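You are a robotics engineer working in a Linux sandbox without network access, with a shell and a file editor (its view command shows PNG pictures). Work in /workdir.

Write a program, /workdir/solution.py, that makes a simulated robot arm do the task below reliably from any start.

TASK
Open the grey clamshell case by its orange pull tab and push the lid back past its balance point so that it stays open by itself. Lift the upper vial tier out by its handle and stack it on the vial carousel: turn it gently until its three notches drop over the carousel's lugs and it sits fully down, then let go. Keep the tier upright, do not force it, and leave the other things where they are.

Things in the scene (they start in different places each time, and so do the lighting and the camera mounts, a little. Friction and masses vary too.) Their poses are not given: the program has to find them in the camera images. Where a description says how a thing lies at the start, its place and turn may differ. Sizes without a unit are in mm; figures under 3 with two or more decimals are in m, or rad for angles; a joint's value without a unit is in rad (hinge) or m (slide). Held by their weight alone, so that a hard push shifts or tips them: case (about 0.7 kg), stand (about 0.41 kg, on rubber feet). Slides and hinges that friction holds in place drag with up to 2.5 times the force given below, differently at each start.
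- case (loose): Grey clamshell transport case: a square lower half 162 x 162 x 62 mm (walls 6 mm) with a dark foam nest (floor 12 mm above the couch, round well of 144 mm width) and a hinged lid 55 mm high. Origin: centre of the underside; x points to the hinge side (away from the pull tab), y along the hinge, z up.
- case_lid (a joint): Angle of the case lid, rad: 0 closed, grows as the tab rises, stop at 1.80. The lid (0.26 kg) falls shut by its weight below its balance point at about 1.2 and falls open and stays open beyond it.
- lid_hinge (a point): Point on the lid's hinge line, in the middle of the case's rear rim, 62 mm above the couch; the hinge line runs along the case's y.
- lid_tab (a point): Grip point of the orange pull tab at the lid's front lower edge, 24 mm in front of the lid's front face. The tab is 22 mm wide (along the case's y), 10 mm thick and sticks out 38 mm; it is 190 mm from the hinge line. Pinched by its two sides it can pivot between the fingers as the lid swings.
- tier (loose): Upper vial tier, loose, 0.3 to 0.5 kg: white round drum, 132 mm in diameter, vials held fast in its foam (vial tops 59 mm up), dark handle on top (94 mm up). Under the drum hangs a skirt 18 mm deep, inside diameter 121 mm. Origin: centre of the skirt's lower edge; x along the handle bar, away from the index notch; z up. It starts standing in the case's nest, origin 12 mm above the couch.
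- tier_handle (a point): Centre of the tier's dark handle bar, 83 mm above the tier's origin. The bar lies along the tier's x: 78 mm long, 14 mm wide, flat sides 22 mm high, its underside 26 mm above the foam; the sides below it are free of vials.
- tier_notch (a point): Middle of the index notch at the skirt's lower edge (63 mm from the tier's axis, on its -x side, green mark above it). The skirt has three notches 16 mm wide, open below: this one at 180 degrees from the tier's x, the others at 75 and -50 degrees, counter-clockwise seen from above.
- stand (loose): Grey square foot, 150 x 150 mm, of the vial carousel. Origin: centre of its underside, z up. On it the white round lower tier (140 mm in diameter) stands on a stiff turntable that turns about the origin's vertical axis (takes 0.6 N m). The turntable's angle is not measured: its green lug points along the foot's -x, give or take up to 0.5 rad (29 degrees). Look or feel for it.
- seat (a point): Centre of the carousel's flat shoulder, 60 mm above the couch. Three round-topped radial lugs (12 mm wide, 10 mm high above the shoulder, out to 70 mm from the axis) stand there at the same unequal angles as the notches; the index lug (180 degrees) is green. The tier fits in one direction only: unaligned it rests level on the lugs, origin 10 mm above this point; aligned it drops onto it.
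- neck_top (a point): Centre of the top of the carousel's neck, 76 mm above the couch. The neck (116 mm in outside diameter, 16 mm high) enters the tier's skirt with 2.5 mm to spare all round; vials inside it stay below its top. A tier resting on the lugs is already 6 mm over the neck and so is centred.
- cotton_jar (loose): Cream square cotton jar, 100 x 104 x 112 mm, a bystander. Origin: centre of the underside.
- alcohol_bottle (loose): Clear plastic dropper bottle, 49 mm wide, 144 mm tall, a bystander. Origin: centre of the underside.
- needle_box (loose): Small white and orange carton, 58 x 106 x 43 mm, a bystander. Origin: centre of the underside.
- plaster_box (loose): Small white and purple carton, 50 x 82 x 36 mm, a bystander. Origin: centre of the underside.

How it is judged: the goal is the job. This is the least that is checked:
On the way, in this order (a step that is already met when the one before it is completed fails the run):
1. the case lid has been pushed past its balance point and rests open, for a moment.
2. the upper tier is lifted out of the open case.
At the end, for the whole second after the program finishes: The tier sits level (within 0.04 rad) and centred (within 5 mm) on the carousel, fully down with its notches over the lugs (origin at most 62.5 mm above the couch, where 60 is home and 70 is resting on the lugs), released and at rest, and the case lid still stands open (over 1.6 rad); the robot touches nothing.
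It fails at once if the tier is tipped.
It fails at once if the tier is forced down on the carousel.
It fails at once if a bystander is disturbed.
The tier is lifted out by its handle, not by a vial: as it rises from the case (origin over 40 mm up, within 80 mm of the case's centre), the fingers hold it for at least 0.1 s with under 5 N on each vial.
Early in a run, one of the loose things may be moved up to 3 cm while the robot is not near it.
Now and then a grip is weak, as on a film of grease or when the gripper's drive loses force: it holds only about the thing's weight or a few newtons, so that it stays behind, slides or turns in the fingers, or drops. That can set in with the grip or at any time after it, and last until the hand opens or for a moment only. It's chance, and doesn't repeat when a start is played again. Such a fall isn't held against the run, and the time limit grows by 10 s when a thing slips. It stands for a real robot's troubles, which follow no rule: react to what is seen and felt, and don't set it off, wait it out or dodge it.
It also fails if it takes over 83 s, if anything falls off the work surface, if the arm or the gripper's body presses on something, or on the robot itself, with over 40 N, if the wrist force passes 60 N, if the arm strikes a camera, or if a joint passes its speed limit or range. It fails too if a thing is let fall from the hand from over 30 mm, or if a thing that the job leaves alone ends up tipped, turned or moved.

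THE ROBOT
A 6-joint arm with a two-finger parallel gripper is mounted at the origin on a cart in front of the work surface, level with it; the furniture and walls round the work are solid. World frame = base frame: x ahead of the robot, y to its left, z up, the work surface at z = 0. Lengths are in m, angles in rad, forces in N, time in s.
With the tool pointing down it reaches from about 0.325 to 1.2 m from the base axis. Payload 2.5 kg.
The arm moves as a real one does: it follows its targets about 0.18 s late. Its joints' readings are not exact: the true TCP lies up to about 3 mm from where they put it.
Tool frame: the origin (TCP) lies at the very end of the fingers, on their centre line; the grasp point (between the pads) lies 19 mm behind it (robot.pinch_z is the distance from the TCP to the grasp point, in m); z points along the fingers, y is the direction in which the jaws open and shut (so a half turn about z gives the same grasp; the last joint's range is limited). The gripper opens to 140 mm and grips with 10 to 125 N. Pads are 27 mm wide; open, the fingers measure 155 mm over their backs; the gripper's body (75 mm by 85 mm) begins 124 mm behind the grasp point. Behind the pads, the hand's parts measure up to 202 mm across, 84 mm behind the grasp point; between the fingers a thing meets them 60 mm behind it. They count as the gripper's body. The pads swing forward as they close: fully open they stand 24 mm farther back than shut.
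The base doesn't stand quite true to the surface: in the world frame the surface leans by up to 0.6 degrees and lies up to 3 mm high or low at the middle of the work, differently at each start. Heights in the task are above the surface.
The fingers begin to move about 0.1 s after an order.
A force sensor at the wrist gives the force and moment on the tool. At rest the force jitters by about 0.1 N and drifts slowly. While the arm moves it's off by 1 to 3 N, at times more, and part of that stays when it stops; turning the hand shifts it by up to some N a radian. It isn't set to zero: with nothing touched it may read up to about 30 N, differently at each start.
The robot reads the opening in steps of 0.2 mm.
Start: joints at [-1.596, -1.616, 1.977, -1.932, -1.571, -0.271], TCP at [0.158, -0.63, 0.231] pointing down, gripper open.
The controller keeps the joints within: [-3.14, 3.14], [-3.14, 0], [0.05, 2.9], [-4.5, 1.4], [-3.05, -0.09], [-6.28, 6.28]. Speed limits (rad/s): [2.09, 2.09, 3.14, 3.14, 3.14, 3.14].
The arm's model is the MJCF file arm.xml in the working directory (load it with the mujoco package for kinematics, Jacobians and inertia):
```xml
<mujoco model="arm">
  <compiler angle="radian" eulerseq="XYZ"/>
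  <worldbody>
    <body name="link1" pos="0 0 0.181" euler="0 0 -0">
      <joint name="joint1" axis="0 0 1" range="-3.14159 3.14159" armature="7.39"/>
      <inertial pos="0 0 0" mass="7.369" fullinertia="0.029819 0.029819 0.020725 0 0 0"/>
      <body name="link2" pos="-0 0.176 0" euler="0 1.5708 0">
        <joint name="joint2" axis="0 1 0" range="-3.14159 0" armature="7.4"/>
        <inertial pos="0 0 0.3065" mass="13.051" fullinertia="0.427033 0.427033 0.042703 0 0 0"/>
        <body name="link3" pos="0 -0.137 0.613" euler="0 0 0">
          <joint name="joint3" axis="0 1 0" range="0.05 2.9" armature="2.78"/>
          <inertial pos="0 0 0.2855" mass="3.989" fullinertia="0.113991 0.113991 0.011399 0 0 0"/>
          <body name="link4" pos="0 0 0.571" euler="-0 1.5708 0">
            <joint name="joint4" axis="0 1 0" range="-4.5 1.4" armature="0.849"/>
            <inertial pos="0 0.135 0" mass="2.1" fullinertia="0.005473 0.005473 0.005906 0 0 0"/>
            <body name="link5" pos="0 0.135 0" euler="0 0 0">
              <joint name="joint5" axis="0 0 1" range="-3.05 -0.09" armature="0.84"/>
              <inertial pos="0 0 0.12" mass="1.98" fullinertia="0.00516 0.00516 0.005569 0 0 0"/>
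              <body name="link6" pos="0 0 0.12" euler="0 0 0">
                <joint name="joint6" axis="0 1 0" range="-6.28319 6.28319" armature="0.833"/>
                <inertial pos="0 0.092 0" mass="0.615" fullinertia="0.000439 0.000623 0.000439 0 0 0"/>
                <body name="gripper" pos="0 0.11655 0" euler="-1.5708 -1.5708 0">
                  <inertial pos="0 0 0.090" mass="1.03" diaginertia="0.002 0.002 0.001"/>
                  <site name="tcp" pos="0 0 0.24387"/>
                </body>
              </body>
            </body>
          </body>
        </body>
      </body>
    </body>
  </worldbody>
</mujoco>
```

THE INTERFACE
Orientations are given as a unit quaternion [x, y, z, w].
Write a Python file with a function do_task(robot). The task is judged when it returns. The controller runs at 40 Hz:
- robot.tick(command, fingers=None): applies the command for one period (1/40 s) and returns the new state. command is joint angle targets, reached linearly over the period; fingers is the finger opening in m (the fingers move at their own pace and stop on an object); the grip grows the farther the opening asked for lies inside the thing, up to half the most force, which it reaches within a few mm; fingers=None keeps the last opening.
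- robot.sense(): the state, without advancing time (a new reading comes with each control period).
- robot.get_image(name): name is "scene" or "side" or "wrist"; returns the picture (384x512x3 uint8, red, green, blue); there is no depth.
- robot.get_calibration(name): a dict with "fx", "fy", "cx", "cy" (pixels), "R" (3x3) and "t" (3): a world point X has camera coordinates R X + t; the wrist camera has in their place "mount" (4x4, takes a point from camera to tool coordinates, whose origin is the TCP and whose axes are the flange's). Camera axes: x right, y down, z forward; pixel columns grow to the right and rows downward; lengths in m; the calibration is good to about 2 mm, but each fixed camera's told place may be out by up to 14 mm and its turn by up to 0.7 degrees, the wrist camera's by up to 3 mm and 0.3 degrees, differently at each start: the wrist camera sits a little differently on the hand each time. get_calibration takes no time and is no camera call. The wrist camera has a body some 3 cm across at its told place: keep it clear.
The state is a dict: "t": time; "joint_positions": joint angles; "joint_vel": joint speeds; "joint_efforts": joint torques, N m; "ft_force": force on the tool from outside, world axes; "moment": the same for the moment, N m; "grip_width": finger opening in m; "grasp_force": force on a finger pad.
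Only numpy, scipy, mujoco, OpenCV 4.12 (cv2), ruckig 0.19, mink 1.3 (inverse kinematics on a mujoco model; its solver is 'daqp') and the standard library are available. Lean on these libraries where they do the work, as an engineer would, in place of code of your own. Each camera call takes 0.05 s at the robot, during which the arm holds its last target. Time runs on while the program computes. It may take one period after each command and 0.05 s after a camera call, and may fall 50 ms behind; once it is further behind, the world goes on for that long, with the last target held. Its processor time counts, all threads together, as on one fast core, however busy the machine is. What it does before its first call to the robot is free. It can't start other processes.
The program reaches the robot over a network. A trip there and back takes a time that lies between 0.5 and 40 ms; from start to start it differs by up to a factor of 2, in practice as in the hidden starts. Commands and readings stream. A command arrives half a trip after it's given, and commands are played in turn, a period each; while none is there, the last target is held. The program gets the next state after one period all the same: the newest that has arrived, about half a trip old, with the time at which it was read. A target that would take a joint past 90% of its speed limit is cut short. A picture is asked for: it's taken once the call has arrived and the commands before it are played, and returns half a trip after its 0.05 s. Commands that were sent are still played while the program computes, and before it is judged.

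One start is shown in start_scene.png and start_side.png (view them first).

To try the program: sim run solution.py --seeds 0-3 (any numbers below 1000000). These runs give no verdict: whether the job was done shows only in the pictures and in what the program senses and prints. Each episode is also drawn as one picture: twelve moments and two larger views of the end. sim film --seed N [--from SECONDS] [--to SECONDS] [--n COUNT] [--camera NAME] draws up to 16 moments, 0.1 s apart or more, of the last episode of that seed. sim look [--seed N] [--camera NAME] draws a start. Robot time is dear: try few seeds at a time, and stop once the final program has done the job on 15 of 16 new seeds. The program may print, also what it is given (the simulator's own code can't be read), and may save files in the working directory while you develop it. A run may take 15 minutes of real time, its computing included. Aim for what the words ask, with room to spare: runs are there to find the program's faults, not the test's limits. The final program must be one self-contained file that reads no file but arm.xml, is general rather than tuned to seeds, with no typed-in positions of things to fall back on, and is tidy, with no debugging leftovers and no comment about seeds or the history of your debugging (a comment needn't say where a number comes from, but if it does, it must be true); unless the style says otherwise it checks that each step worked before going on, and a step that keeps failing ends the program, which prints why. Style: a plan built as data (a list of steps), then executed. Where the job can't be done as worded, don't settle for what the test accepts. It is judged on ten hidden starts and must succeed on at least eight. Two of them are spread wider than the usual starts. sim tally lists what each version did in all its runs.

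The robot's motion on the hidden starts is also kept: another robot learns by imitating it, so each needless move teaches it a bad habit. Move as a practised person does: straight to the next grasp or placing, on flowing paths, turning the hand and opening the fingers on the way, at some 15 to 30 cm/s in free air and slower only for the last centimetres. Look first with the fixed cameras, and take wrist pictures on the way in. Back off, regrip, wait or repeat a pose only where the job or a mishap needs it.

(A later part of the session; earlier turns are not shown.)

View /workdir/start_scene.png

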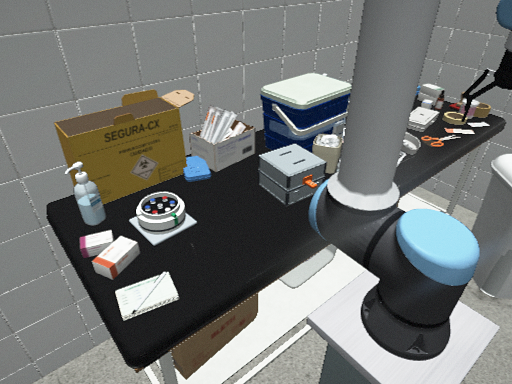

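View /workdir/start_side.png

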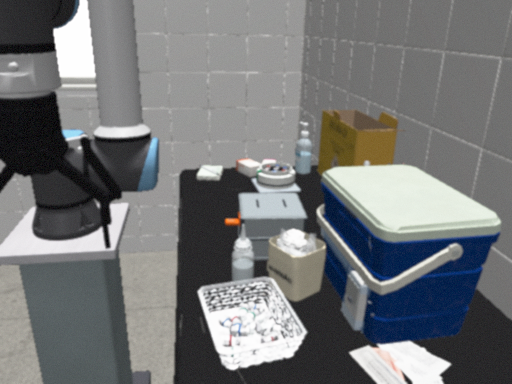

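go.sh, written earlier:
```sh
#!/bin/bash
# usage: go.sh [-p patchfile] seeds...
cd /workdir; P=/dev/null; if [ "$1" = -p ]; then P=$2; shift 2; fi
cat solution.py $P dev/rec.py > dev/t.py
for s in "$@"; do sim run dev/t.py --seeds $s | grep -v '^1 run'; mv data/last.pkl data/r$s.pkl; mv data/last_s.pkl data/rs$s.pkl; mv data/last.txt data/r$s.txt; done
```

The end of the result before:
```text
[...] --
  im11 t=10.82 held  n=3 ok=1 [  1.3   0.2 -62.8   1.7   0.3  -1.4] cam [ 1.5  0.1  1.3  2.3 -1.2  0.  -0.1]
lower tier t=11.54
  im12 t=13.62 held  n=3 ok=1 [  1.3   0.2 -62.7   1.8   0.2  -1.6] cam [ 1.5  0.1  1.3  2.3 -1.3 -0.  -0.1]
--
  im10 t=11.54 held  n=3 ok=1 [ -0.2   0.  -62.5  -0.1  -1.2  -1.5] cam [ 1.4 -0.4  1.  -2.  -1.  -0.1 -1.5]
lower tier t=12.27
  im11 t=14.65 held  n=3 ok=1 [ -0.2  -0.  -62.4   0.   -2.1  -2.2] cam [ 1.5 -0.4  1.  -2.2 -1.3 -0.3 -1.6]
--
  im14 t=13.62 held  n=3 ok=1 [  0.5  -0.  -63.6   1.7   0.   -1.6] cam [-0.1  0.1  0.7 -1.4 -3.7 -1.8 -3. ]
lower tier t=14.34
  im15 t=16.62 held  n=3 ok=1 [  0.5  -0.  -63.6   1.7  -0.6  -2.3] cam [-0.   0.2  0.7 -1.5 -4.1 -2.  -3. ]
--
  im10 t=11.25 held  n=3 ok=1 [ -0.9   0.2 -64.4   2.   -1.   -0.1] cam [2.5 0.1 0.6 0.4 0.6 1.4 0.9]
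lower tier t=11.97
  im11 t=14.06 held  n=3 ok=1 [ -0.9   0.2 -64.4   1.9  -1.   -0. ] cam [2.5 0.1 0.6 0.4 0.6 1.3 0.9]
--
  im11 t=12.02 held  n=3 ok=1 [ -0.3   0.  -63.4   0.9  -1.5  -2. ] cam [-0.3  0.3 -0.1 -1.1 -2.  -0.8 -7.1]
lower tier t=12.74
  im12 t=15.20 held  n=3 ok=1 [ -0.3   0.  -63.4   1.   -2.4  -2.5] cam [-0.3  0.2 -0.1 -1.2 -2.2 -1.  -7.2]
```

```bash
cd /workdir; cat data/r9.txt; python dev/tr.py 9 8.6 12.2 3; sim film --seed 9 --from 8.8 --to 13 --n 12 --camera side
```

View /workdir/pics/film_29_9.png

```text
survey t=0.00
reach tab t=0.06
  im2 t=2.45 case  n=2 ok=1 [581.3 -59.9   1.2  60.2  -0.2   0. ] cam [-0.  -0.   0.3 -0.   0.1 -0.2  0. ]
  im3 t=3.12 case  n=2 ok=1 [581.1 -59.8   0.7  52.2  -5.    0. ] cam [-0.4  0.5  0.3 -0.  -0.3 -1.9 -0.8]
pinch tab t=3.92
swing lid t=4.19
leave lid t=6.64
  im4 t=7.35 stand n=5 ok=1 [ 686.   191.1   -0.  -343.6   -0.6   -2.1] cam [-0.3  0.6  0.3 -0.3 -0.9 -2.  -0.9]
reach handle t=7.35
  im5 t=7.88 tier  n=3 ok=1 [ 577.3  -60.2   12.3 -136.9   -4.9   -0.3] cam [-0.3  0.6  0.2 -0.3 -0.9 -1.9 -0.9]
  im5 t=7.88 stand n=5 ok=1 [ 686.3  190.9    0.3 -342.8   -0.8   -3.1] cam [-0.3  0.6  0.3 -0.6 -1.2 -1.8 -1.4]
  im6 t=8.18 tier  n=3 ok=1 [ 577.2  -60.1   12.4 -136.7   -4.9   -0.9] cam [-0.3  0.6  0.3 -0.7 -1.4 -1.8 -1.4]
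  im6 t=8.18 stand n=3 ok=1 [ 686.2  191.     0.2 -342.8   -0.5   -3. ] cam [-0.3  0.6  0.3 -0.8 -1.2 -1.7 -1.5]
grip handle t=8.90
lift tier t=9.15
  im7 t=10.08 tier  n=3 ok=1 [ 576.5  -60.2   12.9 -135.9   -4.9   -1.6] cam [-0.3  0.7  0.5 -0.9 -1.5 -1.9 -2.1]
reach handle t=10.08
  im8 t=10.17 tier  n=3 ok=1 [ 576.5  -60.2   13.1 -135.8   -4.9   -2.5] cam [-0.3  0.7  0.5 -1.  -1.7 -2.  -2.2]
  im9 t=10.26 tier  n=3 ok=1 [ 576.5  -60.3   13.1 -135.6   -4.9   -3. ] cam [-0.3  0.7  0.5 -1.  -1.8 -2.  -2.2]
grip handle t=11.16
lift tier t=11.41
  im10 t=12.18 held  n=3 ok=1 [ -0.1  -0.  -63.5   1.1  -0.1  -0.5] cam [-0.4  0.7  0.7 -1.  -2.2 -2.  -2.3]
carry tier t=12.18
  im11 t=12.78 held  n=3 ok=1 [ -0.1  -0.  -63.5   1.3  -0.2  -0.9] cam [-0.4  0.7  0.7 -1.  -2.5 -2.1 -2.3]
  im11 t=12.78 stand n=3 ok=1 [ 686.2  191.5    0.5 -342.8   -0.2   -2.2] cam [-0.3  0.5  0.7 -1.  -2.7 -2.1 -2.6]
  im12 t=13.09 held  n=3 ok=1 [  0.1  -0.  -63.5   1.4  -0.2  -1.3] cam [-0.3  0.5  0.7 -1.1 -2.9 -2.1 -2.6]
  im12 t=13.09 stand n=5 ok=1 [ 686.3  191.6    0.7 -342.5    0.2   -2.1] cam [-0.2  0.4  0.7 -1.1 -3.1 -2.  -2.8]
  im13 t=13.33 held  n=3 ok=1 [  0.2  -0.  -63.6   1.4  -0.1  -1.5] cam [-0.2  0.4  0.7 -1.1 -3.2 -1.9 -2.8]
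  im13 t=13.33 stand n=5 ok=1 [ 686.6  191.7    0.9 -342.3    0.1   -1.8] cam [-0.1  0.1  0.7 -1.4 -3.7 -1.8 -3. ]
  im14 t=13.62 held  n=3 ok=1 [  0.5  -0.  -63.6   1.7   0.   -1.6] cam [-0.1  0.1  0.7 -1.4 -3.7 -1.8 -3. ]
lower tier t=14.34
  im15 t=16.62 held  n=3 ok=1 [  0.5  -0.  -63.6   1.7  -0.6  -2.3] cam [-0.   0.2  0.7 -1.5 -4.1 -2.  -3. ]
turn tier in t=16.62
let go t=16.62
  im16 t=17.77 tier  n=3 ok=1 [ 685.7  192.2   59.6 -342.     0.3   -3. ] cam [-0.   0.2  0.6 -1.5 -4.1 -2.  -3. ]
8.600 [578.1 -60.  106. ] yaw -0.093 v 0.142 cz 83.2 [0. 0. 0.] [0. 0. 0.] 0.0449 0.0
8.675 [577.6 -60.   96.3] yaw -0.112 v 0.115 cz 78.9 [ 0.9  0.  -0.7] [-0.01  0.   -0.01] 0.0449 0.0
8.750 [577.3 -60.   88.8] yaw -0.123 v 0.088 cz 76.9 [ 0.4 -0.4 -0.2] [-0.    0.01 -0.  ] 0.0449 0.0
8.825 [577.  -60.   83.4] yaw -0.130 v 0.056 cz 76.4 [ 0.6 -0.5 -0.6] [-0.01  0.01 -0.  ] 0.0449 0.0
8.900 [576.8 -59.9  80.1] yaw -0.133 v 0.033 cz 76.4 [ 1.3 -0.2 -0.3] [-0.01  0.01 -0.01] 0.0449 0.0
8.975 [576.8 -59.9  78.2] yaw -0.135 v 0.018 cz 76.4 [ 0.8 -0.4 -0.4] [-0.01 -0.   -0.01] 0.0449 0.0
9.050 [576.8 -60.   77.3] yaw -0.136 v 0.009 cz 76.4 [ 0.7 -0.6 -0.5] [-0.01 -0.01 -0.  ] 0.0371 0.0
9.125 [576.9 -60.   76.8] yaw -0.136 v 0.004 cz 76.4 [ 0.6 -0.6  0.2] [-0.01 -0.    0.  ] 0.0185 0.0
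9.200 [577.2 -60.1  77. ] yaw -0.136 v 0.001 cz 76.4 [-1.   1.   9.6] [0.36 0.63 0.02] 0.0117 63.1
9.275 [577.3 -60.1  77. ] yaw -0.136 v 0.001 cz 77.2 [-2.1  1.3  9.8] [0.51 0.99 0.03] 0.0117 63.2
9.350 [577.2 -60.1  77.1] yaw -0.136 v 0.006 cz 79.7 [ 1.6 -0.5 -0.7] [-0.18 -0.3  -0.  ] 0.0117 62.1
9.425 [576.7 -59.9  77.6] yaw -0.137 v 0.019 cz 84.9 [ 0.6 -0.7 -3.4] [-0.12 -0.03  0.02] 0.0117 61.0
9.500 [576.5 -59.8  80. ] yaw -0.137 v 0.044 cz 92.8 [ 0.6 -0.9 -3.5] [-0.12 -0.    0.01] 0.0117 57.4
9.575 [576.5 -59.8  84.5] yaw -0.137 v 0.076 cz 103.4 [ 0.2 -0.5 -3.4] [-0.06  0.    0.01] 0.0115 51.3
9.650 [576.5 -59.8  91.4] yaw -0.137 v 0.108 cz 115.7 [ 0.4 -0.1 -2.9] [ 0.03 -0.    0.01] 0.0115 43.5
9.725 [576.7 -59.9 100.5] yaw -0.137 v 0.134 cz 128.5 [ 0.4  0.1 -2.3] [ 0.16 -0.02  0.01] 0.0115 35.4
9.800 [576.9 -60.  111.4] yaw -0.137 v 0.156 cz 141.0 [ 0.9 -1.1  0.3] [-0.   -0.01  0.  ] 0.0087 0.0
9.875 [577.2 -60.1 122.8] yaw -0.137 v 0.139 cz 141.0 [ 1.1 -1.4  1.5] [-0.01 -0.01 -0.  ] 0.0080 0.0
9.950 [577.4 -60.2 131.3] yaw -0.137 v 0.085 cz 141.0 [ 1.1 -0.5  1. ] [-0.01 -0.02 -0.01] 0.0159 0.0
10.025 [577.3 -60.1 136. ] yaw -0.137 v 0.044 cz 141.0 [ 0.5 -0.2  0.1] [-0.01 -0.   -0.  ] 0.0346 0.0
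10.283 [577.  -60.  140.4] yaw -0.137 v 0.003 cz 139.8 [ 0.5 -0.4  0.3] [-0. -0. -0.] 0.0449 0.0
10.358 [576.9 -59.9 140.3] yaw -0.136 v 0.006 cz 136.8 [ 0.7 -0.5  0.3] [-0.01 -0.   -0.  ] 0.0449 0.0
10.433 [577.  -60.  139.2] yaw -0.136 v 0.025 cz 131.4 [ 0.6 -0.5  0.7] [ 0.  0. -0.] 0.0449 0.0
10.508 [577.  -60.  136.5] yaw -0.136 v 0.049 cz 123.6 [ 0.2 -0.3  0.5] [-0.01 -0.01 -0.  ] 0.0449 0.0
10.583 [577.  -60.  131.8] yaw -0.136 v 0.076 cz 114.3 [ 0.6 -0.3  0.7] [0.   0.01 0.  ] 0.0449 0.0
10.658 [577.  -60.  125.1] yaw -0.136 v 0.099 cz 104.6 [ 0.9 -0.6 -0. ] [-0. -0. -0.] 0.0449 0.0
10.733 [576.9 -60.1 117.1] yaw -0.136 v 0.112 cz 95.3 [ 0.9 -0.6  0.3] [ 0. -0. -0.] 0.0449 0.0
10.808 [576.7 -60.  108.4] yaw -0.136 v 0.116 cz 87.3 [ 0.7 -0.1 -0.1] [-0.01  0.   -0.  ] 0.0449 0.0
10.883 [576.7 -60.1  99.9] yaw -0.136 v 0.109 cz 81.7 [ 1.1 -0.7  0.1] [-0.   -0.01 -0.  ] 0.0449 0.0
10.958 [576.5 -60.1  92.2] yaw -0.136 v 0.092 cz 78.5 [ 0.9 -0.3  0.2] [-0.01  0.01 -0.  ] 0.0449 0.0
11.033 [576.3 -60.   86.2] yaw -0.136 v 0.069 cz 77.3 [ 0.7 -0.5 -0.8] [-0.01 -0.    0.  ] 0.0449 0.0
11.108 [576.2 -60.   82.1] yaw -0.136 v 0.044 cz 77.1 [ 0.6 -0.2  0.2] [ 0.01  0.   -0.  ] 0.0449 0.0
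11.183 [576.2 -60.   79.7] yaw -0.136 v 0.023 cz 77.1 [ 0.4 -0.4 -0. ] [ 0.   -0.01  0.01] 0.0449 0.0
11.258 [576.2 -60.   78.4] yaw -0.136 v 0.013 cz 77.1 [ 0.7 -0.6  0.2] [ 0.01 -0.01  0.01] 0.0449 0.0
11.333 [576.2 -60.   77.7] yaw -0.136 v 0.008 cz 77.1 [ 0.6 -0.5  0.3] [ 0.01 -0.01  0.  ] 0.0309 0.0
11.408 [576.2 -60.   77.4] yaw -0.136 v 0.024 cz 77.1 [-8.9  4.6 37.6] [ 1.74  3.07 -0.04] 0.0128 33.1
11.483 [576.6 -60.1  77.6] yaw -0.136 v 0.002 cz 77.3 [-2.   0.9  9.4] [ 0.47  0.92 -0.  ] 0.0115 63.2
11.558 [576.6 -60.1  77.7] yaw -0.136 v 0.004 cz 78.5 [-0.4  0.4  6.2] [ 0.32  0.42 -0.01] 0.0115 63.0
11.633 [576.3 -60.   77.8] yaw -0.136 v 0.013 cz 81.8 [ 0.5 -0.9 -4.1] [-0.05 -0.    0.01] 0.0115 61.8
11.708 [575.8 -59.9  78.8] yaw -0.136 v 0.026 cz 87.9 [ 0.2 -0.5 -5. ] [0.01 0.04 0.01] 0.0115 61.8
11.783 [575.7 -59.8  81.8] yaw -0.136 v 0.055 cz 96.8 [ 0.3 -0.4 -5. ] [-0.01  0.01  0.  ] 0.0115 61.8
11.858 [575.7 -59.8  87.1] yaw -0.136 v 0.086 cz 108.0 [ 0.2 -0.6 -4.7] [-0.01  0.01  0.01] 0.0115 61.8
11.933 [575.8 -59.9  94.8] yaw -0.136 v 0.116 cz 120.6 [ 0.5 -0.4 -4.7] [-0.01  0.01 -0.  ] 0.0115 61.8
12.008 [575.9 -59.9 104.5] yaw -0.136 v 0.140 cz 133.3 [ 0.8 -1.  -4. ] [-0.01  0.    0.01] 0.0115 61.8
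12.083 [576.1 -60.  115.6] yaw -0.136 v 0.153 cz 145.3 [ 0.3 -0.2 -4.4] [-0.01  0.01 -0.  ] 0.0115 61.8
picture: /workdir/pics/part_0_9.png
```

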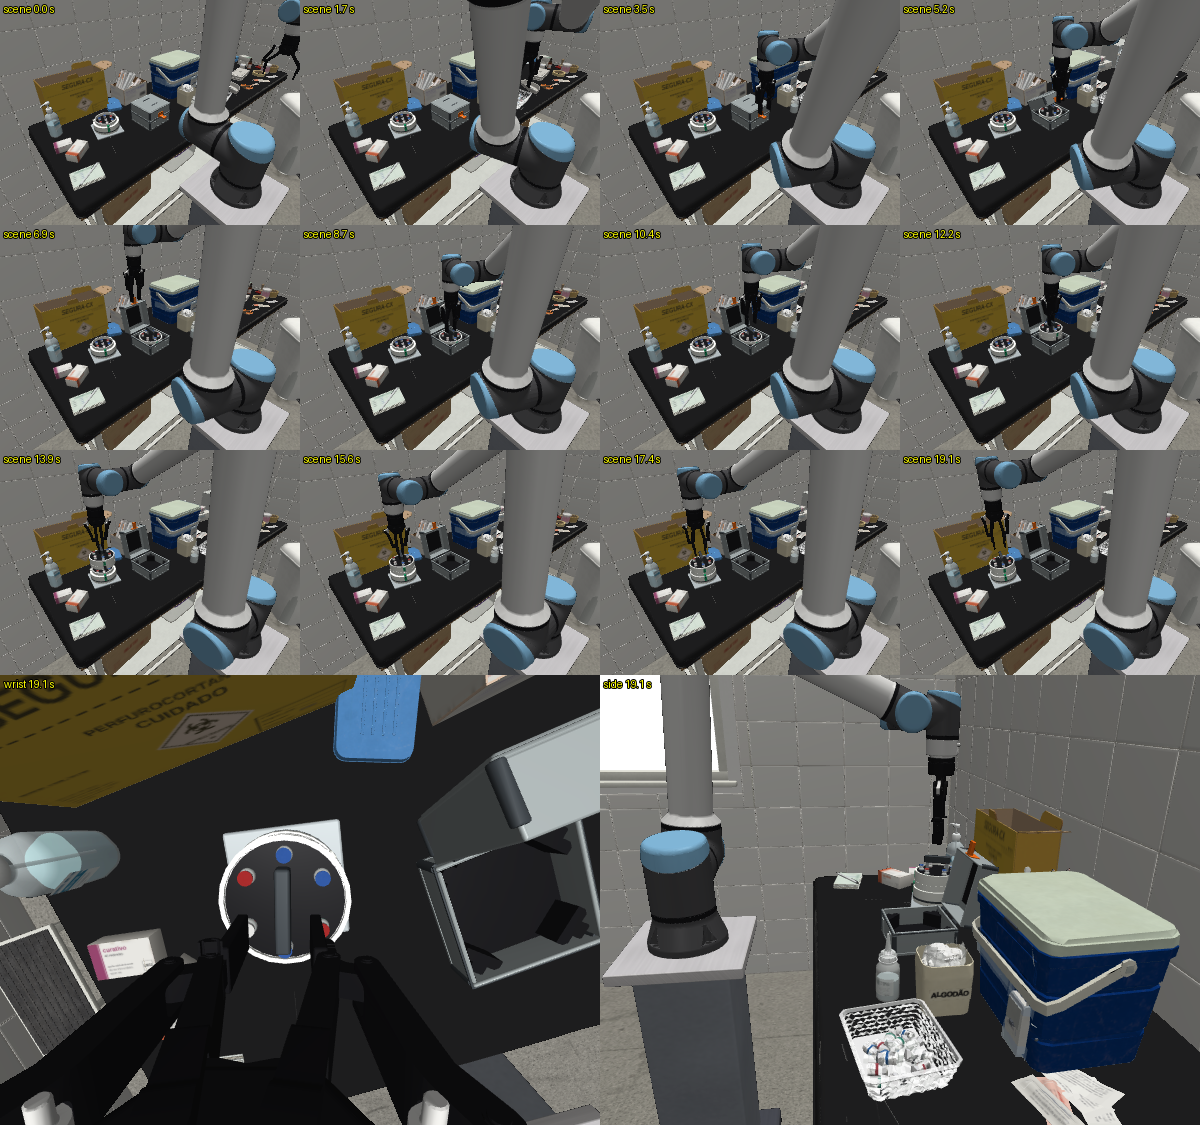

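```bash
cd /workdir; PYTHONPATH=dev python - <<'E'
from ed import Ed
with Ed() as rep:
    rep("0.036 * np.sin(a), 0.0705]","0.036 * np.sin(a), 0.0713]")
    rep("[0.026, -0.0377, 0.057], [0.0481, 0.0, 0.057],","[0.026, -0.0377, 0.057], [0.0482, 0.0, 0.057],")
    rep("[-0.0481,","[-0.0482,")
    rep("np.clip(elapsed - 0.007, CAMERA_TIME + 0.002, CAMERA_TIME + 0.009)","CAMERA_TIME + 0.003 + 0.35 * min(elapsed - CAMERA_TIME, 0.02)")
    rep("[0.0005] * 3 + [0.003])","[0.0005] * 3 + [0.004])")
    rep('''least_force=0.0):
        """From now on, break off when the fingers close on nothing or lose their force."""
        def guard():
            state = self.arm.state
            require(state["grasp_force"] > 0.3 or state["grip_width"] > clamp + 0.002, f"the {what} slipped out")
            require(state["grasp_force"] >= least_force, f"the grip on the {what} is weak")
''','''share=0.0):
        """From now on, break off when the fingers close on nothing or keep less than that share of their force.

        The force on the pads fades as a thing slides toward the finger tips.
        """
        most = 0.0

        def guard():
            nonlocal most
            force, width = self.arm.state["grasp_force"], self.arm.state["grip_width"]
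            most = max(most, force)
            require(force > NO_GRIP or width > clamp + 0.002, f"the {what} slipped out")
            require(force >= share * most, f"the grip on the {what} is giving way")
''')
    rep("least_force=FIRM_GRIP / 2","share=0.82")
    rep("FIRM_GRIP = 25.0","NO_GRIP, FIRM_GRIP = 0.3, 25.0  # pad forces")
    rep('arm.state["grasp_force"] > 0.5','arm.state["grasp_force"] > NO_GRIP')
    rep('arm.state["grasp_force"] > 0.3','arm.state["grasp_force"] > NO_GRIP')
    rep('arm.state["grasp_force"] <= 0.3','arm.state["grasp_force"] <= NO_GRIP')
    rep('''        for height in (None, *heights):
            if height:
                arm.run(until=lambda: arm.command[2] - arm.goal[2] < height)
                self.see(name, "stand")
            miss''','''
        def steer():
            miss''')
    rep('''            arm.glide(target(), APPROACH_SPEED, 0.45)
        require''','''            arm.glide(target(), APPROACH_SPEED, 0.45)

        steer()
        for height in heights:
            if arm.command[2] - arm.goal[2] > height or not self.known.sightings[name]:
                arm.run(until=lambda: arm.command[2] - arm.goal[2] < height)
                self.see(name, "stand")
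                steer()
        require''')
E
mk(){ cat > dev/p_$1.py; }
for k in a:0.10:0:0 b:-0.27:0:0 c:0:0.003:-0.003; do IFS=: read n y dx dy <<<$k; mk $n <<E

_h=Job.hand_at_seat
Job.hand_at_seat=lambda s,above=0.: _h(s,above)+pose($dx,$dy,0,$y)
E
done
dev/go.sh -p dev/p_a.py 12; dev/go.sh -p dev/p_b.py 13; dev/go.sh -p dev/p_c.py 14; for s in 12 13 14; do sed -n '/lower tier/,$p' data/r$s.txt; done
```

```text
seed 12: ran (39.03 s, 0.08 s of it while the program computed)
  peaks (forces smoothed over 0.04 s; joint_speed as a share of its limit): {'wrist_N': 9.72, 'joint_speed': 0.33}
  printed:
    15.2 s, let go: the tier does not sit fully down
    22.6 s, let go: the tier does not sit fully down
    30.1 s, let go: the tier does not sit fully down
    37.6 s, let go: the tier does not sit fully down
    Giving up at 'let go': it has failed 4 times
seed 12 drawn, picture: /workdir/pics/film_32_12.png
seed 13: ran (23.02 s, 0.07 s of it while the program computed)
  peaks (forces smoothed over 0.04 s; joint_speed as a share of its limit): {'wrist_N': 11.26, 'joint_speed': 0.36}
  printed:
    Done: the tier is seen 2.0 mm off centre, -1.0 mm above the seat
seed 13 drawn, picture: /workdir/pics/film_33_13.png
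seed 14: ran (18.54 s)
  peaks (forces smoothed over 0.04 s; joint_speed as a share of its limit): {'wrist_N': 10.54, 'joint_speed': 0.31}
  printed:
    Done: the tier is seen 1.3 mm off centre, -1.1 mm above the seat
seed 14 drawn, picture: /workdir/pics/film_34_14.png
lower tier t=11.82
  im12 t=12.97 held  n=3 ok=1 [  0.9  -0.1 -62.9   0.5  -3.5  -1.2] cam [ 0.8  0.1  2.2 -1.1  0.4 -4.1  0.3]
turn tier in t=12.97
  im13 t=13.35 held  n=3 ok=1 [  1.    0.2 -63.3  -0.9  -3.9  -2. ] cam [ 0.8  0.2  2.2 -1.2  0.3 -4.1  0.2]
  im14 t=13.53 held  n=3 ok=1 [  1.    0.1 -63.4  -1.8  -4.5  -2.9] cam [ 0.8  0.2  2.2 -1.2  0.2 -4.2  0.2]
  im15 t=13.71 held  n=3 ok=1 [  1.   -0.1 -63.2 -11.6  -5.   -4. ] cam [ 0.8  0.2  2.2 -1.2  0.1 -4.2  0.2]
  im16 t=13.89 held  n=3 ok=1 [  1.   -0.4 -63.2 -35.8  -6.   -4.5] cam [ 0.8  0.2  2.2 -1.2  0.1 -4.2  0.2]
  im17 t=14.07 held  n=3 ok=1 [  0.9  -0.5 -63.3 -59.4  -6.9  -5.1] cam [ 0.9  0.2  2.2 -1.2  0.1 -4.3  0.2]
let go t=14.07
  im18 t=15.18 tier  n=3 ok=1 [ 649.7  166.    72.8 -306.9  -11.    -5. ] cam [ 0.9  0.2  2.2 -1.2  0.  -4.3  0.2]
  im19 t=15.97 tier  n=4 ok=1 [ 648.5  165.1   74.3 -308.2   21.6  -31.1] cam [ 0.9  0.2  2.2 -1.2  0.  -4.3  0.2]
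  im19 t=15.97 tier  n=4 ok=1 [ 649.9  166.2   74.3 -309.5    3.1   -3.5] cam [ 1.   0.3  2.2 -1.3 -0.4 -3.8  0.3]
reach handle t=16.50
  im20 t=16.95 tier  n=3 ok=1 [ 649.5  166.3   73.9 -308.5    3.6   -4.2] cam [ 0.9  0.3  2.2 -1.4 -0.5 -3.5  0.5]
grip handle t=17.70
lift tier t=17.95
  im21 t=18.51 held  n=3 ok=1 [ -0.2   0.  -64.7   0.7  -0.8  -0.2] cam [ 1.   0.3  2.1 -1.3 -0.6 -3.6  0.5]
carry tier t=18.51
  im22 t=18.58 held  n=3 ok=1 [ -0.2   0.  -64.7   0.7  -1.6  -0.4] cam [ 1.   0.3  2.1 -1.3 -0.6 -3.7  0.5]
lower tier t=19.31
  im23 t=20.44 held  n=3 ok=1 [ -0.2   0.  -64.7   0.8  -2.2  -0.5] cam [ 1.   0.3  2.1 -1.3 -0.7 -3.8  0.5]
turn tier in t=20.44
  im24 t=20.82 held  n=3 ok=1 [  0.4   0.2 -65.8  -1.1  -2.8  -1.5] cam [ 1.   0.3  2.1 -1.4 -0.8 -3.9  0.4]
  im25 t=21.00 held  n=3 ok=1 [  0.4   0.2 -65.9  -1.9  -3.4  -2.7] cam [ 1.1  0.3  2.1 -1.4 -0.9 -3.9  0.4]
  im26 t=21.18 held  n=3 ok=1 [  0.4  -0.  -65.7 -11.4  -4.2  -3.8] cam [ 1.1  0.3  2.1 -1.4 -1.  -4.   0.4]
  im27 t=21.36 held  n=3 ok=1 [  0.3  -0.3 -65.6 -36.1  -4.9  -3.7] cam [ 1.1  0.3  2.1 -1.4 -1.  -4.   0.4]
  im28 t=21.53 held  n=3 ok=1 [  0.3  -0.4 -65.8 -60.3  -5.9  -4.6] cam [ 1.1  0.3  2.1 -1.4 -1.1 -4.1  0.4]
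let go t=21.53
  im29 t=22.64 tier  n=3 ok=1 [ 650.   166.    72.8 -308.   -11.5   -4.2] cam [ 1.1  0.3  2.1 -1.4 -1.1 -4.1  0.4]
  im30 t=23.44 tier  n=4 ok=1 [ 648.1  165.3   74.4 -308.6   34.1  -28.3] cam [ 1.1  0.3  2.1 -1.4 -1.1 -4.1  0.4]
  im30 t=23.44 tier  n=4 ok=1 [ 650.1  166.1   74.3 -309.8    3.9   -3.8] cam [ 1.2  0.4  2.1 -1.5 -1.5 -3.5  0.5]
reach handle t=23.97
  im31 t=24.42 tier  n=3 ok=1 [ 649.7  166.3   73.8 -309.1    4.3   -4.7] cam [ 1.2  0.5  2.1 -1.6 -1.6 -3.2  0.7]
grip handle t=25.17
lift tier t=25.42
  im32 t=25.98 held  n=3 ok=1 [ -0.2   0.  -64.6   0.5  -0.9  -0.3] cam [ 1.2  0.4  2.  -1.6 -1.7 -3.3  0.7]
carry tier t=25.98
  im33 t=26.05 held  n=3 ok=1 [ -0.2   0.  -64.6   0.5  -1.7  -0.4] cam [ 1.2  0.4  2.  -1.6 -1.7 -3.4  0.7]
lower tier t=26.77
  im34 t=27.93 held  n=3 ok=1 [ -0.2   0.  -64.7   0.6  -2.4  -0.7] cam [ 1.2  0.4  2.  -1.6 -1.8 -3.5  0.7]
turn tier in t=27.93
  im35 t=28.31 held  n=3 ok=1 [  0.3   0.2 -65.6  -0.6  -2.8  -1.5] cam [ 1.3  0.4  2.  -1.6 -1.9 -3.6  0.7]
  im36 t=28.49 held  n=3 ok=1 [  0.3   0.2 -65.6  -1.1  -3.4  -2.6] cam [ 1.3  0.4  2.  -1.6 -2.  -3.6  0.7]
  im37 t=28.67 held  n=3 ok=1 [  0.3   0.  -65.5 -11.1  -4.2  -3.6] cam [ 1.3  0.4  2.  -1.6 -2.1 -3.7  0.7]
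  im38 t=28.85 held  n=3 ok=1 [  0.3  -0.3 -65.4 -36.3  -5.   -3.8] cam [ 1.3  0.4  2.  -1.6 -2.1 -3.7  0.7]
  im39 t=29.02 held  n=3 ok=1 [  0.2  -0.4 -65.6 -60.3  -6.1  -4.6] cam [ 1.3  0.4  2.  -1.6 -2.1 -3.8  0.7]
let go t=29.02
  im40 t=30.13 tier  n=3 ok=1 [ 650.   166.3   72.8 -307.3  -11.8   -3.2] cam [ 1.3  0.4  2.  -1.6 -2.1 -3.8  0.7]
  im41 t=30.93 tier  n=4 ok=1 [ 648.3  165.6   74.4 -308.2   31.8  -26.4] cam [ 1.3  0.4  2.  -1.6 -2.1 -3.8  0.7]
  im41 t=30.93 tier  n=4 ok=1 [ 650.1  166.3   74.4 -309.4    3.6   -3.5] cam [ 1.4  0.5  2.1 -1.7 -2.5 -3.3  0.7]
reach handle t=31.46
  im42 t=31.91 tier  n=3 ok=1 [ 649.7  166.5   73.9 -308.6    4.1   -4.3] cam [ 1.4  0.5  2.  -1.8 -2.5 -3.   0.9]
grip handle t=32.66
lift tier t=32.91
  im43 t=33.47 held  n=3 ok=1 [ -0.2   0.  -64.5   0.7  -0.9  -0.2] cam [ 1.4  0.5  2.  -1.7 -2.5 -3.1  0.9]
carry tier t=33.47
  im44 t=33.54 held  n=3 ok=1 [ -0.2   0.  -64.5   0.7  -1.6  -0.3] cam [ 1.4  0.5  2.  -1.7 -2.6 -3.2  0.9]
lower tier t=34.27
  im45 t=35.45 held  n=3 ok=1 [ -0.2   0.  -64.6   0.7  -2.4  -0.6] cam [ 1.4  0.5  2.  -1.8 -2.7 -3.3  0.9]
turn tier in t=35.45
  im46 t=35.83 held  n=3 ok=1 [  0.2   0.2 -65.4   0.1  -2.8  -1.7] cam [ 1.5  0.5  2.  -1.8 -2.8 -3.3  0.9]
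  im47 t=36.01 held  n=3 ok=1 [  0.3   0.1 -65.4  -0.1  -3.3  -2.8] cam [ 1.5  0.5  2.  -1.8 -2.9 -3.4  0.9]
  im48 t=36.18 held  n=3 ok=1 [  0.3  -0.  -65.4 -10.7  -4.2  -3.9] cam [ 1.5  0.5  2.  -1.8 -2.9 -3.4  0.9]
  im49 t=36.37 held  n=3 ok=1 [  0.2  -0.2 -65.2 -35.9  -4.9  -3.9] cam [ 1.5  0.5  2.  -1.8 -2.9 -3.5  0.9]
  im50 t=36.54 held  n=3 ok=1 [  0.2  -0.4 -65.5 -59.1  -5.7  -4.9] cam [ 1.5  0.5  2.  -1.8 -3.  -3.5  0.9]
let go t=36.54
  im51 t=37.65 tier  n=3 ok=1 [ 650.1  166.5   73.  -307.4  -11.5   -2.5] cam [ 1.5  0.5  2.  -1.8 -3.  -3.5  0.9]
lower tier t=11.96
  im12 t=13.07 held  n=3 ok=1 [ -0.4   0.1 -63.3   0.8  -3.5  -1.5] cam [-0.8 -0.3  0.9 -1.7 -2.4 -1.3  3.1]
turn tier in t=13.07
  im13 t=13.45 held  n=3 ok=1 [ -0.7  -0.2 -63.3   2.   -4.4  -1.9] cam [-0.8 -0.3  0.9 -1.8 -2.5 -1.4  3. ]
  im14 t=13.63 held  n=3 ok=1 [ -0.7  -0.2 -63.3   1.2  -5.5  -2.6] cam [-0.8 -0.3  0.9 -1.8 -2.6 -1.5  3. ]
  im15 t=13.82 held  n=3 ok=1 [ -0.6  -0.2 -63.3  -9.4  -6.6  -2.5] cam [-0.8 -0.3  0.9 -1.7 -2.6 -1.6  3. ]
  im16 t=14.01 held  n=3 ok=1 [ -0.4  -0.  -63.3 -35.2  -8.3  -2.8] cam [-0.8 -0.3  0.9 -1.7 -2.6 -1.7  3. ]
  im17 t=14.19 held  n=3 ok=1 [ -0.3  -0.  -63.4 -44.7  -9.9  -3.2] cam [-0.8 -0.3  0.9 -1.7 -2.6 -1.8  2.9]
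  im18 t=14.38 held  n=3 ok=1 [ -0.2  -0.  -63.4 -44.8 -11.7  -3.3] cam [-0.8 -0.3  0.9 -1.7 -2.6 -1.9  2.9]
  im19 t=14.57 held  n=3 ok=1 [ -0.1  -0.1 -63.5 -44.7 -13.   -3.1] cam [-0.8 -0.3  0.9 -1.7 -2.6 -2.   2.9]
  im20 t=14.75 held  n=3 ok=1 [ -0.   -0.  -63.5 -42.8 -14.   -2.7] cam [-0.8 -0.3  0.9 -1.7 -2.6 -2.   2.9]
  im21 t=14.93 held  n=3 ok=1 [  0.1   0.1 -63.3 -37.2 -15.4  -1.5] cam [-0.8 -0.3  0.9 -1.7 -2.6 -2.1  2.9]
  im22 t=15.12 held  n=3 ok=1 [  0.2   0.2 -63.5 -34.8 -16.7  -0.5] cam [-0.8 -0.3  0.9 -1.7 -2.6 -2.1  2.9]
  im23 t=15.30 held  n=3 ok=1 [  0.3   0.3 -63.6 -33.3 -17.7   1.1] cam [-0.8 -0.3  0.9 -1.7 -2.6 -2.1  2.9]
  im24 t=15.49 held  n=3 ok=1 [  0.3   0.3 -63.8 -23.7 -18.9   1.6] cam [-0.8 -0.3  0.9 -1.7 -2.6 -2.2  2.9]
  im25 t=15.68 held  n=3 ok=1 [  0.4   0.2 -64.    2.  -20.2   2.5] cam [-0.8 -0.3  0.9 -1.7 -2.6 -2.2  2.9]
  im26 t=15.86 held  n=3 ok=1 [  0.3   0.5 -63.9  34.1 -22.1   2.5] cam [-0.8 -0.3  0.9 -1.7 -2.6 -2.2  2.8]
  im27 t=16.05 held  n=3 ok=1 [  0.4   0.5 -64.   59.5 -23.9   2.1] cam [-0.8 -0.3  0.9 -1.7 -2.6 -2.3  2.8]
  im28 t=16.23 held  n=3 ok=1 [  0.4   0.4 -64.1  56.6 -25.6   1.4] cam [-0.8 -0.3  0.9 -1.7 -2.6 -2.3  2.8]
  im29 t=16.42 held  n=3 ok=1 [  0.6   0.3 -64.   56.4 -27.6   0.6] cam [-0.8 -0.3  0.9 -1.7 -2.5 -2.3  2.8]
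  im30 t=16.61 held  n=3 ok=1 [  0.7   0.3 -64.1  56.5 -29.4  -0. ] cam [-0.8 -0.3  0.9 -1.7 -2.5 -2.4  2.8]
  im31 t=16.79 held  n=3 ok=1 [  0.8   0.3 -64.1  56.6 -30.9  -0.5] cam [-0.8 -0.3  0.9 -1.7 -2.5 -2.4  2.8]
  im32 t=16.98 held  n=3 ok=1 [  0.9   0.2 -64.1  57.  -32.6  -1. ] cam [-0.8 -0.4  0.9 -1.7 -2.5 -2.4  2.8]
  im33 t=17.17 held  n=3 ok=1 [  0.9   0.2 -64.2  57.  -34.   -1.2] cam [-0.8 -0.4  0.9 -1.7 -2.5 -2.4  2.8]
  im34 t=17.35 held  n=3 ok=1 [  1.    0.2 -64.1  57.1 -35.5  -1.7] cam [-0.8 -0.4  0.9 -1.7 -2.5 -2.4  2.8]
  im35 t=17.54 held  n=3 ok=1 [  1.2   0.2 -64.2  57.9 -37.2  -1.8] cam [-0.8 -0.4  0.9 -1.7 -2.5 -2.5  2.8]
  im36 t=17.73 held  n=3 ok=1 [  1.2   0.2 -64.2  57.4 -38.5  -1.7] cam [-0.8 -0.4  0.9 -1.7 -2.5 -2.5  2.8]
  im37 t=17.91 held  n=3 ok=1 [  1.3   0.2 -64.3  57.3 -39.9  -1.5] cam [-0.8 -0.4  0.9 -1.7 -2.5 -2.5  2.8]
  im38 t=18.10 held  n=3 ok=1 [  1.3   0.2 -64.2  48.8 -39.9  -2.2] cam [-0.8 -0.4  0.9 -1.7 -2.5 -2.5  2.8]
  im39 t=18.28 held  n=3 ok=1 [  1.5   0.2 -64.1  23.7 -39.6  -2.7] cam [-0.8 -0.4  0.9 -1.7 -2.5 -2.5  2.8]
  im40 t=18.47 held  n=3 ok=1 [  1.6   0.  -63.8  -8.3 -40.6  -2.9] cam [-0.8 -0.4  0.9 -1.7 -2.5 -2.5  2.8]
  im41 t=18.65 held  n=3 ok=1 [  1.5  -0.1 -63.9 -41.5 -40.2  -2.6] cam [-0.8 -0.4  0.9 -1.7 -2.5 -2.5  2.8]
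  im42 t=18.83 held  n=3 ok=1 [  1.5  -0.1 -64.1 -44.7 -41.   -2.6] cam [-0.8 -0.4  0.9 -1.7 -2.5 -2.5  2.8]
  im43 t=19.02 held  n=3 ok=1 [  1.5  -0.1 -64.  -44.7 -41.6  -2.7] cam [-0.8 -0.4  0.9 -1.7 -2.5 -2.5  2.8]
  im44 t=19.21 held  n=3 ok=1 [  1.5  -0.1 -64.1 -44.7 -41.9  -2.7] cam [-0.8 -0.4  0.9 -1.7 -2.5 -2.5  2.8]
  im45 t=19.39 held  n=3 ok=1 [  1.6  -0.1 -64.1 -44.5 -42.2  -2.6] cam [-0.8 -0.4  0.9 -1.7 -2.5 -2.5  2.8]
  im46 t=19.58 held  n=3 ok=1 [  1.6  -0.1 -64.1 -44.6 -42.5  -2.4] cam [-0.8 -0.4  0.9 -1.7 -2.5 -2.5  2.8]
  im47 t=19.77 held  n=3 ok=1 [  1.6  -0.1 -64.1 -44.5 -42.6  -2.2] cam [-0.8 -0.4  0.9 -1.7 -2.5 -2.5  2.8]
  im48 t=19.95 held  n=3 ok=1 [  1.6  -0.1 -64.1 -44.7 -41.9  -1.9] cam [-0.8 -0.4  0.9 -1.7 -2.5 -2.5  2.8]
  im49 t=20.14 held  n=3 ok=1 [  1.6  -0.  -64.  -38.8 -41.1  -1. ] cam [-0.8 -0.4  0.9 -1.7 -2.5 -2.5  2.8]
  im50 t=20.32 held  n=3 ok=1 [  1.8   0.4 -64.8 -24.6 -40.    2. ] cam [-0.8 -0.4  0.9 -1.7 -2.5 -2.5  2.8]
  im51 t=20.52 held  n=3 ok=1 [  1.6   0.3 -73.9  16.1 -39.    1.4] cam [-0.8 -0.4  0.9 -1.7 -2.5 -2.5  2.8]
let go t=20.52
  im52 t=21.65 tier  n=3 ok=1 [ 628.6  196.3   61.  -310.8  -35.3    2.6] cam [-0.8 -0.3  0.8 -1.7 -2.6 -2.5  2.8]
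lower tier t=12.79
  im13 t=13.40 held  n=3 ok=1 [  0.2   0.  -63.9   1.2  -3.6  -1. ] cam [ 0.2 -0.3  0.7 -1.  -1.7 -2.6  2.6]
  im14 t=16.11 held  n=3 ok=1 [  0.2   0.  -63.9   1.1  -4.   -1. ] cam [ 0.2 -0.3  0.7 -1.  -1.7 -2.7  2.6]
turn tier in t=16.11
let go t=16.11
  im15 t=17.24 tier  n=3 ok=1 [502.5 119.5  59.8 342.   -5.7  -4.7] cam [ 0.2 -0.3  0.6 -1.1 -1.8 -2.7  2.6]
```

```bash
cd /workdir; python dev/tr.py 12 12.7 14.2 2; echo; python dev/tr.py 13 12.8 13.5 2; echo;  python dev/tr.py 13 19.9 20.9 2; echo; python dev/tr.py 14 13.1 14.2 2
```

```text
12.717 [648.5 166.6 137.8] yaw -0.337 v 0.011 cz 136.3 [0. 0. 0.] [0. 0. 0.] 0.0117 61.7
12.767 [648.5 166.6 137.3] yaw -0.337 v 0.012 cz 135.7 [ 0.2 -0.1  0.4] [ 0.01 -0.   -0.01] 0.0117 61.7
12.817 [648.4 166.6 136.7] yaw -0.337 v 0.010 cz 135.2 [ 0.1 -0.1  0.2] [ 0.    0.01 -0.01] 0.0117 61.7
12.867 [648.5 166.6 136.2] yaw -0.337 v 0.008 cz 134.6 [0.1 0.1 3.4] [ 0.06  0.13 -0.02] 0.0117 62.1
12.917 [648.6 166.6 136. ] yaw -0.337 v 0.002 cz 137.2 [-0.4  0.3  5.5] [ 0.09  0.37 -0.04] 0.0117 62.3
13.025 [648.5 166.6 136.3] yaw -0.337 v 0.002 cz 136.2 [0.2 0.2 2.2] [ 0.06  0.05 -0.01] 0.0117 61.9
13.075 [648.4 166.6 136.3] yaw -0.337 v 0.002 cz 136.2 [0.4 0.2 2.2] [ 0.06 -0.03 -0.01] 0.0117 61.9
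13.125 [648.4 166.6 136.3] yaw -0.337 v 0.003 cz 136.2 [0.4 0.5 3.9] [ 0.11 -0.09  0.  ] 0.0146 0.1
13.175 [648.5 166.6 136.3] yaw -0.337 v 0.001 cz 136.2 [0.3 0.3 4. ] [ 0.06 -0.02  0.  ] 0.0148 0.1
13.225 [648.5 166.6 136.3] yaw -0.337 v 0.002 cz 136.2 [0.2 0.3 4.1] [ 0.07 -0.02 -0.  ] 0.0148 0.1
13.275 [648.5 166.6 136.3] yaw -0.337 v 0.001 cz 136.2 [0.2 0.2 4.2] [ 0.07 -0.02 -0.  ] 0.0148 0.1
13.375 [648.5 166.6 136.3] yaw -0.337 v 0.001 cz 136.2 [0.1 0.3 4.3] [ 0.07 -0.01 -0.  ] 0.0148 0.1
13.425 [648.5 166.6 136.3] yaw -0.337 v 0.001 cz 136.2 [0.2 0.3 4.3] [ 0.08 -0.01  0.  ] 0.0148 0.1
13.475 [648.5 166.6 136.3] yaw -0.336 v 0.002 cz 136.2 [0.1 0.3 4.4] [ 0.08 -0.02  0.  ] 0.0148 0.1
13.583 [648.5 166.6 136.3] yaw -0.332 v 0.001 cz 136.2 [0.4 0.2 4.3] [ 0.11 -0.05 -0.01] 0.0148 0.2
13.633 [648.5 166.6 136.3] yaw -0.328 v 0.001 cz 136.2 [0.3 0.3 4.5] [ 0.13 -0.06 -0.01] 0.0148 0.2
13.733 [648.6 166.6 136.3] yaw -0.316 v 0.002 cz 136.2 [0.5 0.1 4.4] [ 0.19 -0.14 -0.02] 0.0148 0.3
13.783 [648.6 166.6 136.3] yaw -0.308 v 0.002 cz 136.2 [0.7 0.3 4.3] [ 0.21 -0.17 -0.03] 0.0148 0.4
13.833 [648.6 166.6 136.3] yaw -0.300 v 0.001 cz 136.2 [0.7 0.3 4.8] [ 0.2  -0.12 -0.1 ] 0.0148 1.9
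13.942 [648.6 166.6 136.3] yaw -0.280 v 0.000 cz 136.2 [0.6 0.3 5.5] [ 0.19 -0.01 -0.33] 0.0148 7.3
13.992 [648.6 166.6 136.3] yaw -0.271 v 0.002 cz 136.2 [ 0.4 -0.1  6. ] [ 0.12  0.08 -0.43] 0.0148 9.6
14.092 [648.7 166.6 136.5] yaw -0.252 v 0.003 cz 136.4 [ 0.5 -0.7  8.2] [-0.15  0.07 -0.48] 0.0148 10.7
14.142 [648.8 166.5 136.5] yaw -0.248 v 0.003 cz 136.4 [ 0.5 -1.   7.7] [-0.22  0.06 -0.41] 0.0148 9.1
14.192 [648.8 166.5 136.5] yaw -0.249 v 0.007 cz 136.4 [ 0.5 -0.4  4.4] [ 0.03  0.   -0.05] 0.0190 0.0

12.808 [627.1 196.3 137.4] yaw -0.582 v 0.011 cz 135.8 [0. 0. 0.] [0. 0. 0.] 0.0117 61.1
12.858 [627.1 196.3 136.9] yaw -0.582 v 0.011 cz 135.3 [ 0.2 -0.2  0.2] [ 0.  0. -0.] 0.0117 61.1
12.908 [627.1 196.3 136.3] yaw -0.582 v 0.012 cz 134.7 [ 0.1 -0.3  0.2] [-0.  0.  0.] 0.0117 61.1
12.958 [627.1 196.3 135.8] yaw -0.582 v 0.008 cz 134.2 [-1.3  0.1  4.6] [0.02 0.39 0.01] 0.0117 61.6
13.008 [627.3 196.3 135.6] yaw -0.582 v 0.001 cz 136.8 [-3.  -0.3  9.8] [-0.1   1.13  0.  ] 0.0117 62.2
13.117 [627.1 196.3 135.9] yaw -0.582 v 0.004 cz 135.8 [-0.7 -0.2  3.1] [0.01 0.23 0.01] 0.0117 61.4
13.167 [627.1 196.3 135.9] yaw -0.582 v 0.001 cz 135.8 [-0.5 -0.2  2.9] [0.02 0.08 0.01] 0.0117 61.4
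13.217 [627.  196.3 135.8] yaw -0.582 v 0.006 cz 135.8 [-0.3 -0.3  4.7] [-0.    0.02  0.01] 0.0146 0.0
13.267 [627.1 196.3 135.9] yaw -0.582 v 0.001 cz 135.8 [-0.2 -0.3  5. ] [-0.    0.01  0.01] 0.0148 0.0
13.317 [627.1 196.3 135.9] yaw -0.582 v 0.002 cz 135.8 [-0.1 -0.3  4.8] [ 0.    0.01 -0.  ] 0.0148 0.0
13.367 [627.1 196.3 135.9] yaw -0.582 v 0.002 cz 135.8 [-0.1 -0.3  4.9] [0.01 0.   0.  ] 0.0148 0.0
13.475 [627.1 196.3 135.8] yaw -0.582 v 0.000 cz 135.8 [-0.1 -0.4  4.8] [-0.    0.02  0.  ] 0.0148 0.0

19.975 [627.1 196.3 135.8] yaw -0.417 v 0.002 cz 135.8 [0. 0. 0.] [0. 0. 0.] 0.0148 4.6
20.025 [627.1 196.3 135.8] yaw -0.408 v 0.001 cz 135.8 [-0.4  0.1 -0.8] [-0.04 -0.04  0.01] 0.0148 3.9
20.075 [627.1 196.3 135.8] yaw -0.398 v 0.001 cz 135.8 [-0.1  0.  -1.5] [ 0.02 -0.12  0.06] 0.0148 2.6
20.192 [627.  196.3 135.6] yaw -0.376 v 0.003 cz 135.8 [-0.4 -0.7 -2.3] [ 0.01 -0.    0.15] 0.0148 1.0
20.242 [627.  196.3 135.6] yaw -0.367 v 0.002 cz 135.8 [-0.1 -0.5 -2.8] [-0.03 -0.07  0.12] 0.0148 1.6
20.350 [627.  196.3 135.7] yaw -0.346 v 0.003 cz 135.8 [-2.  -1.  -1.6] [-0.15  0.43  0.17] 0.0148 0.3
20.400 [627.  196.3 135.7] yaw -0.337 v 0.003 cz 135.8 [-0.  -0.5 -0.1] [0.06 0.05 0.16] 0.0148 0.0
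20.450 [627.1 196.3 135.8] yaw -0.328 v 0.001 cz 135.8 [ 0.2 -0.2 -0.3] [0.06 0.04 0.16] 0.0148 0.0
20.567 [627.1 196.3 135.8] yaw -0.307 v 0.002 cz 135.8 [ 0.1 -0.1 -0.6] [0.04 0.03 0.17] 0.0148 0.0
20.617 [627.1 196.3 135.8] yaw -0.305 v 0.001 cz 135.8 [-0.1 -0.2 -0.4] [0.05 0.04 0.16] 0.0148 0.0
20.667 [627.1 196.3 135.8] yaw -0.307 v 0.002 cz 135.8 [-0.  -0.3 -0.5] [0.05 0.04 0.15] 0.0227 0.0
20.717 [627.1 196.3 135.8] yaw -0.309 v 0.002 cz 135.8 [-0.  -0.4 -0.4] [0.05 0.04 0.17] 0.0350 0.0
20.767 [627.1 196.3 135.8] yaw -0.311 v 0.002 cz 135.9 [-0.  -0.6 -0.4] [0.05 0.03 0.16] 0.0443 0.0
20.817 [627.1 196.3 135.8] yaw -0.312 v 0.002 cz 136.4 [-0.2 -0.4 -0.5] [0.05 0.03 0.17] 0.0449 0.0
20.867 [627.1 196.3 135.9] yaw -0.313 v 0.003 cz 137.8 [ 0.  -0.2 -0.5] [0.05 0.04 0.17] 0.0449 0.0

13.117 [504.8 117.9 142.8] yaw 0.342 v 0.012 cz 141.0 [0. 0. 0.] [0. 0. 0.] 0.0117 61.1
13.167 [504.8 117.9 142.2] yaw 0.342 v 0.013 cz 140.5 [ 0.2  0.1 -0. ] [ 0.01  0.   -0.  ] 0.0117 61.1
13.217 [504.9 117.9 141.6] yaw 0.342 v 0.011 cz 139.9 [ 0.1 -0.   0.1] [ 0.01  0.01 -0.01] 0.0117 61.1
13.267 [504.9 117.9 141.1] yaw 0.342 v 0.010 cz 139.4 [0.4 0.1 0.9] [ 0.05 -0.09 -0.01] 0.0117 61.2
13.317 [505.1 117.9 140.7] yaw 0.342 v 0.008 cz 141.9 [ 0.5 -0.7  5.4] [-0.11  0.01 -0.  ] 0.0117 61.6
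13.425 [505.1 117.9 140.9] yaw 0.342 v 0.005 cz 140.9 [-0.1 -0.5  3. ] [-0.05  0.16  0.  ] 0.0117 61.4
13.475 [504.9 117.9 141. ] yaw 0.342 v 0.002 cz 140.9 [ 0.1 -0.4  2. ] [-0.05  0.01  0.01] 0.0117 61.3
13.525 [504.9 117.9 141. ] yaw 0.342 v 0.002 cz 141.2 [ 0.5 -0.5  2.2] [-0.07 -0.11  0.01] 0.0117 61.3
13.575 [504.9 117.9 141. ] yaw 0.342 v 0.001 cz 141.6 [ 0.5 -0.5  2.1] [-0.07 -0.15  0.  ] 0.0117 61.3
13.625 [504.9 117.9 141.1] yaw 0.342 v 0.002 cz 142.1 [ 0.5 -0.4  1.3] [-0.06 -0.17  0.01] 0.0117 61.2
13.675 [504.8 117.9 141.2] yaw 0.342 v 0.005 cz 142.6 [ 0.1 -0.4  0.1] [ 0.   -0.02  0.  ] 0.0117 61.1
13.725 [504.6 117.9 141.3] yaw 0.342 v 0.005 cz 142.8 [-0.  -0.5 -0.1] [ 0.01  0.02 -0.  ] 0.0117 61.0
13.775 [504.6 117.9 141.6] yaw 0.342 v 0.006 cz 142.9 [ 0.1 -0.3 -0.1] [ 0.  0. -0.] 0.0117 61.0
13.825 [504.6 118.  141.9] yaw 0.342 v 0.005 cz 142.9 [ 0.1 -0.3 -0.2] [-0.   -0.02 -0.01] 0.0117 61.0
13.875 [504.5 118.  142.1] yaw 0.342 v 0.006 cz 142.9 [ 0.  -0.5  0. ] [ 0.   -0.02 -0.01] 0.0117 61.0
13.925 [504.2 118.1 142.3] yaw 0.342 v 0.006 cz 142.9 [ 0.2 -0.3  0.1] [ 0.01 -0.01  0.  ] 0.0117 61.0
13.975 [503.9 118.3 142.4] yaw 0.342 v 0.009 cz 142.9 [ 0.2 -0.3 -0. ] [ 0.   -0.01 -0.  ] 0.0117 61.0
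14.025 [503.5 118.4 142.4] yaw 0.342 v 0.007 cz 142.9 [ 0.3 -0.2 -0.2] [ 0.01  0.   -0.  ] 0.0117 61.0
14.075 [503.2 118.6 142.5] yaw 0.342 v 0.008 cz 142.9 [ 0.3 -0.2 -0.1] [ 0.01  0.02 -0.  ] 0.0117 61.0
14.125 [502.9 118.7 142.5] yaw 0.342 v 0.005 cz 142.6 [ 0.3 -0.2 -0.2] [ 0.01  0.01 -0.01] 0.0117 61.0
14.175 [502.7 118.8 142.5] yaw 0.342 v 0.002 cz 142.0 [ 0.3 -0.3 -0.1] [ 0.01  0.02 -0.  ] 0.0117 61.0
```

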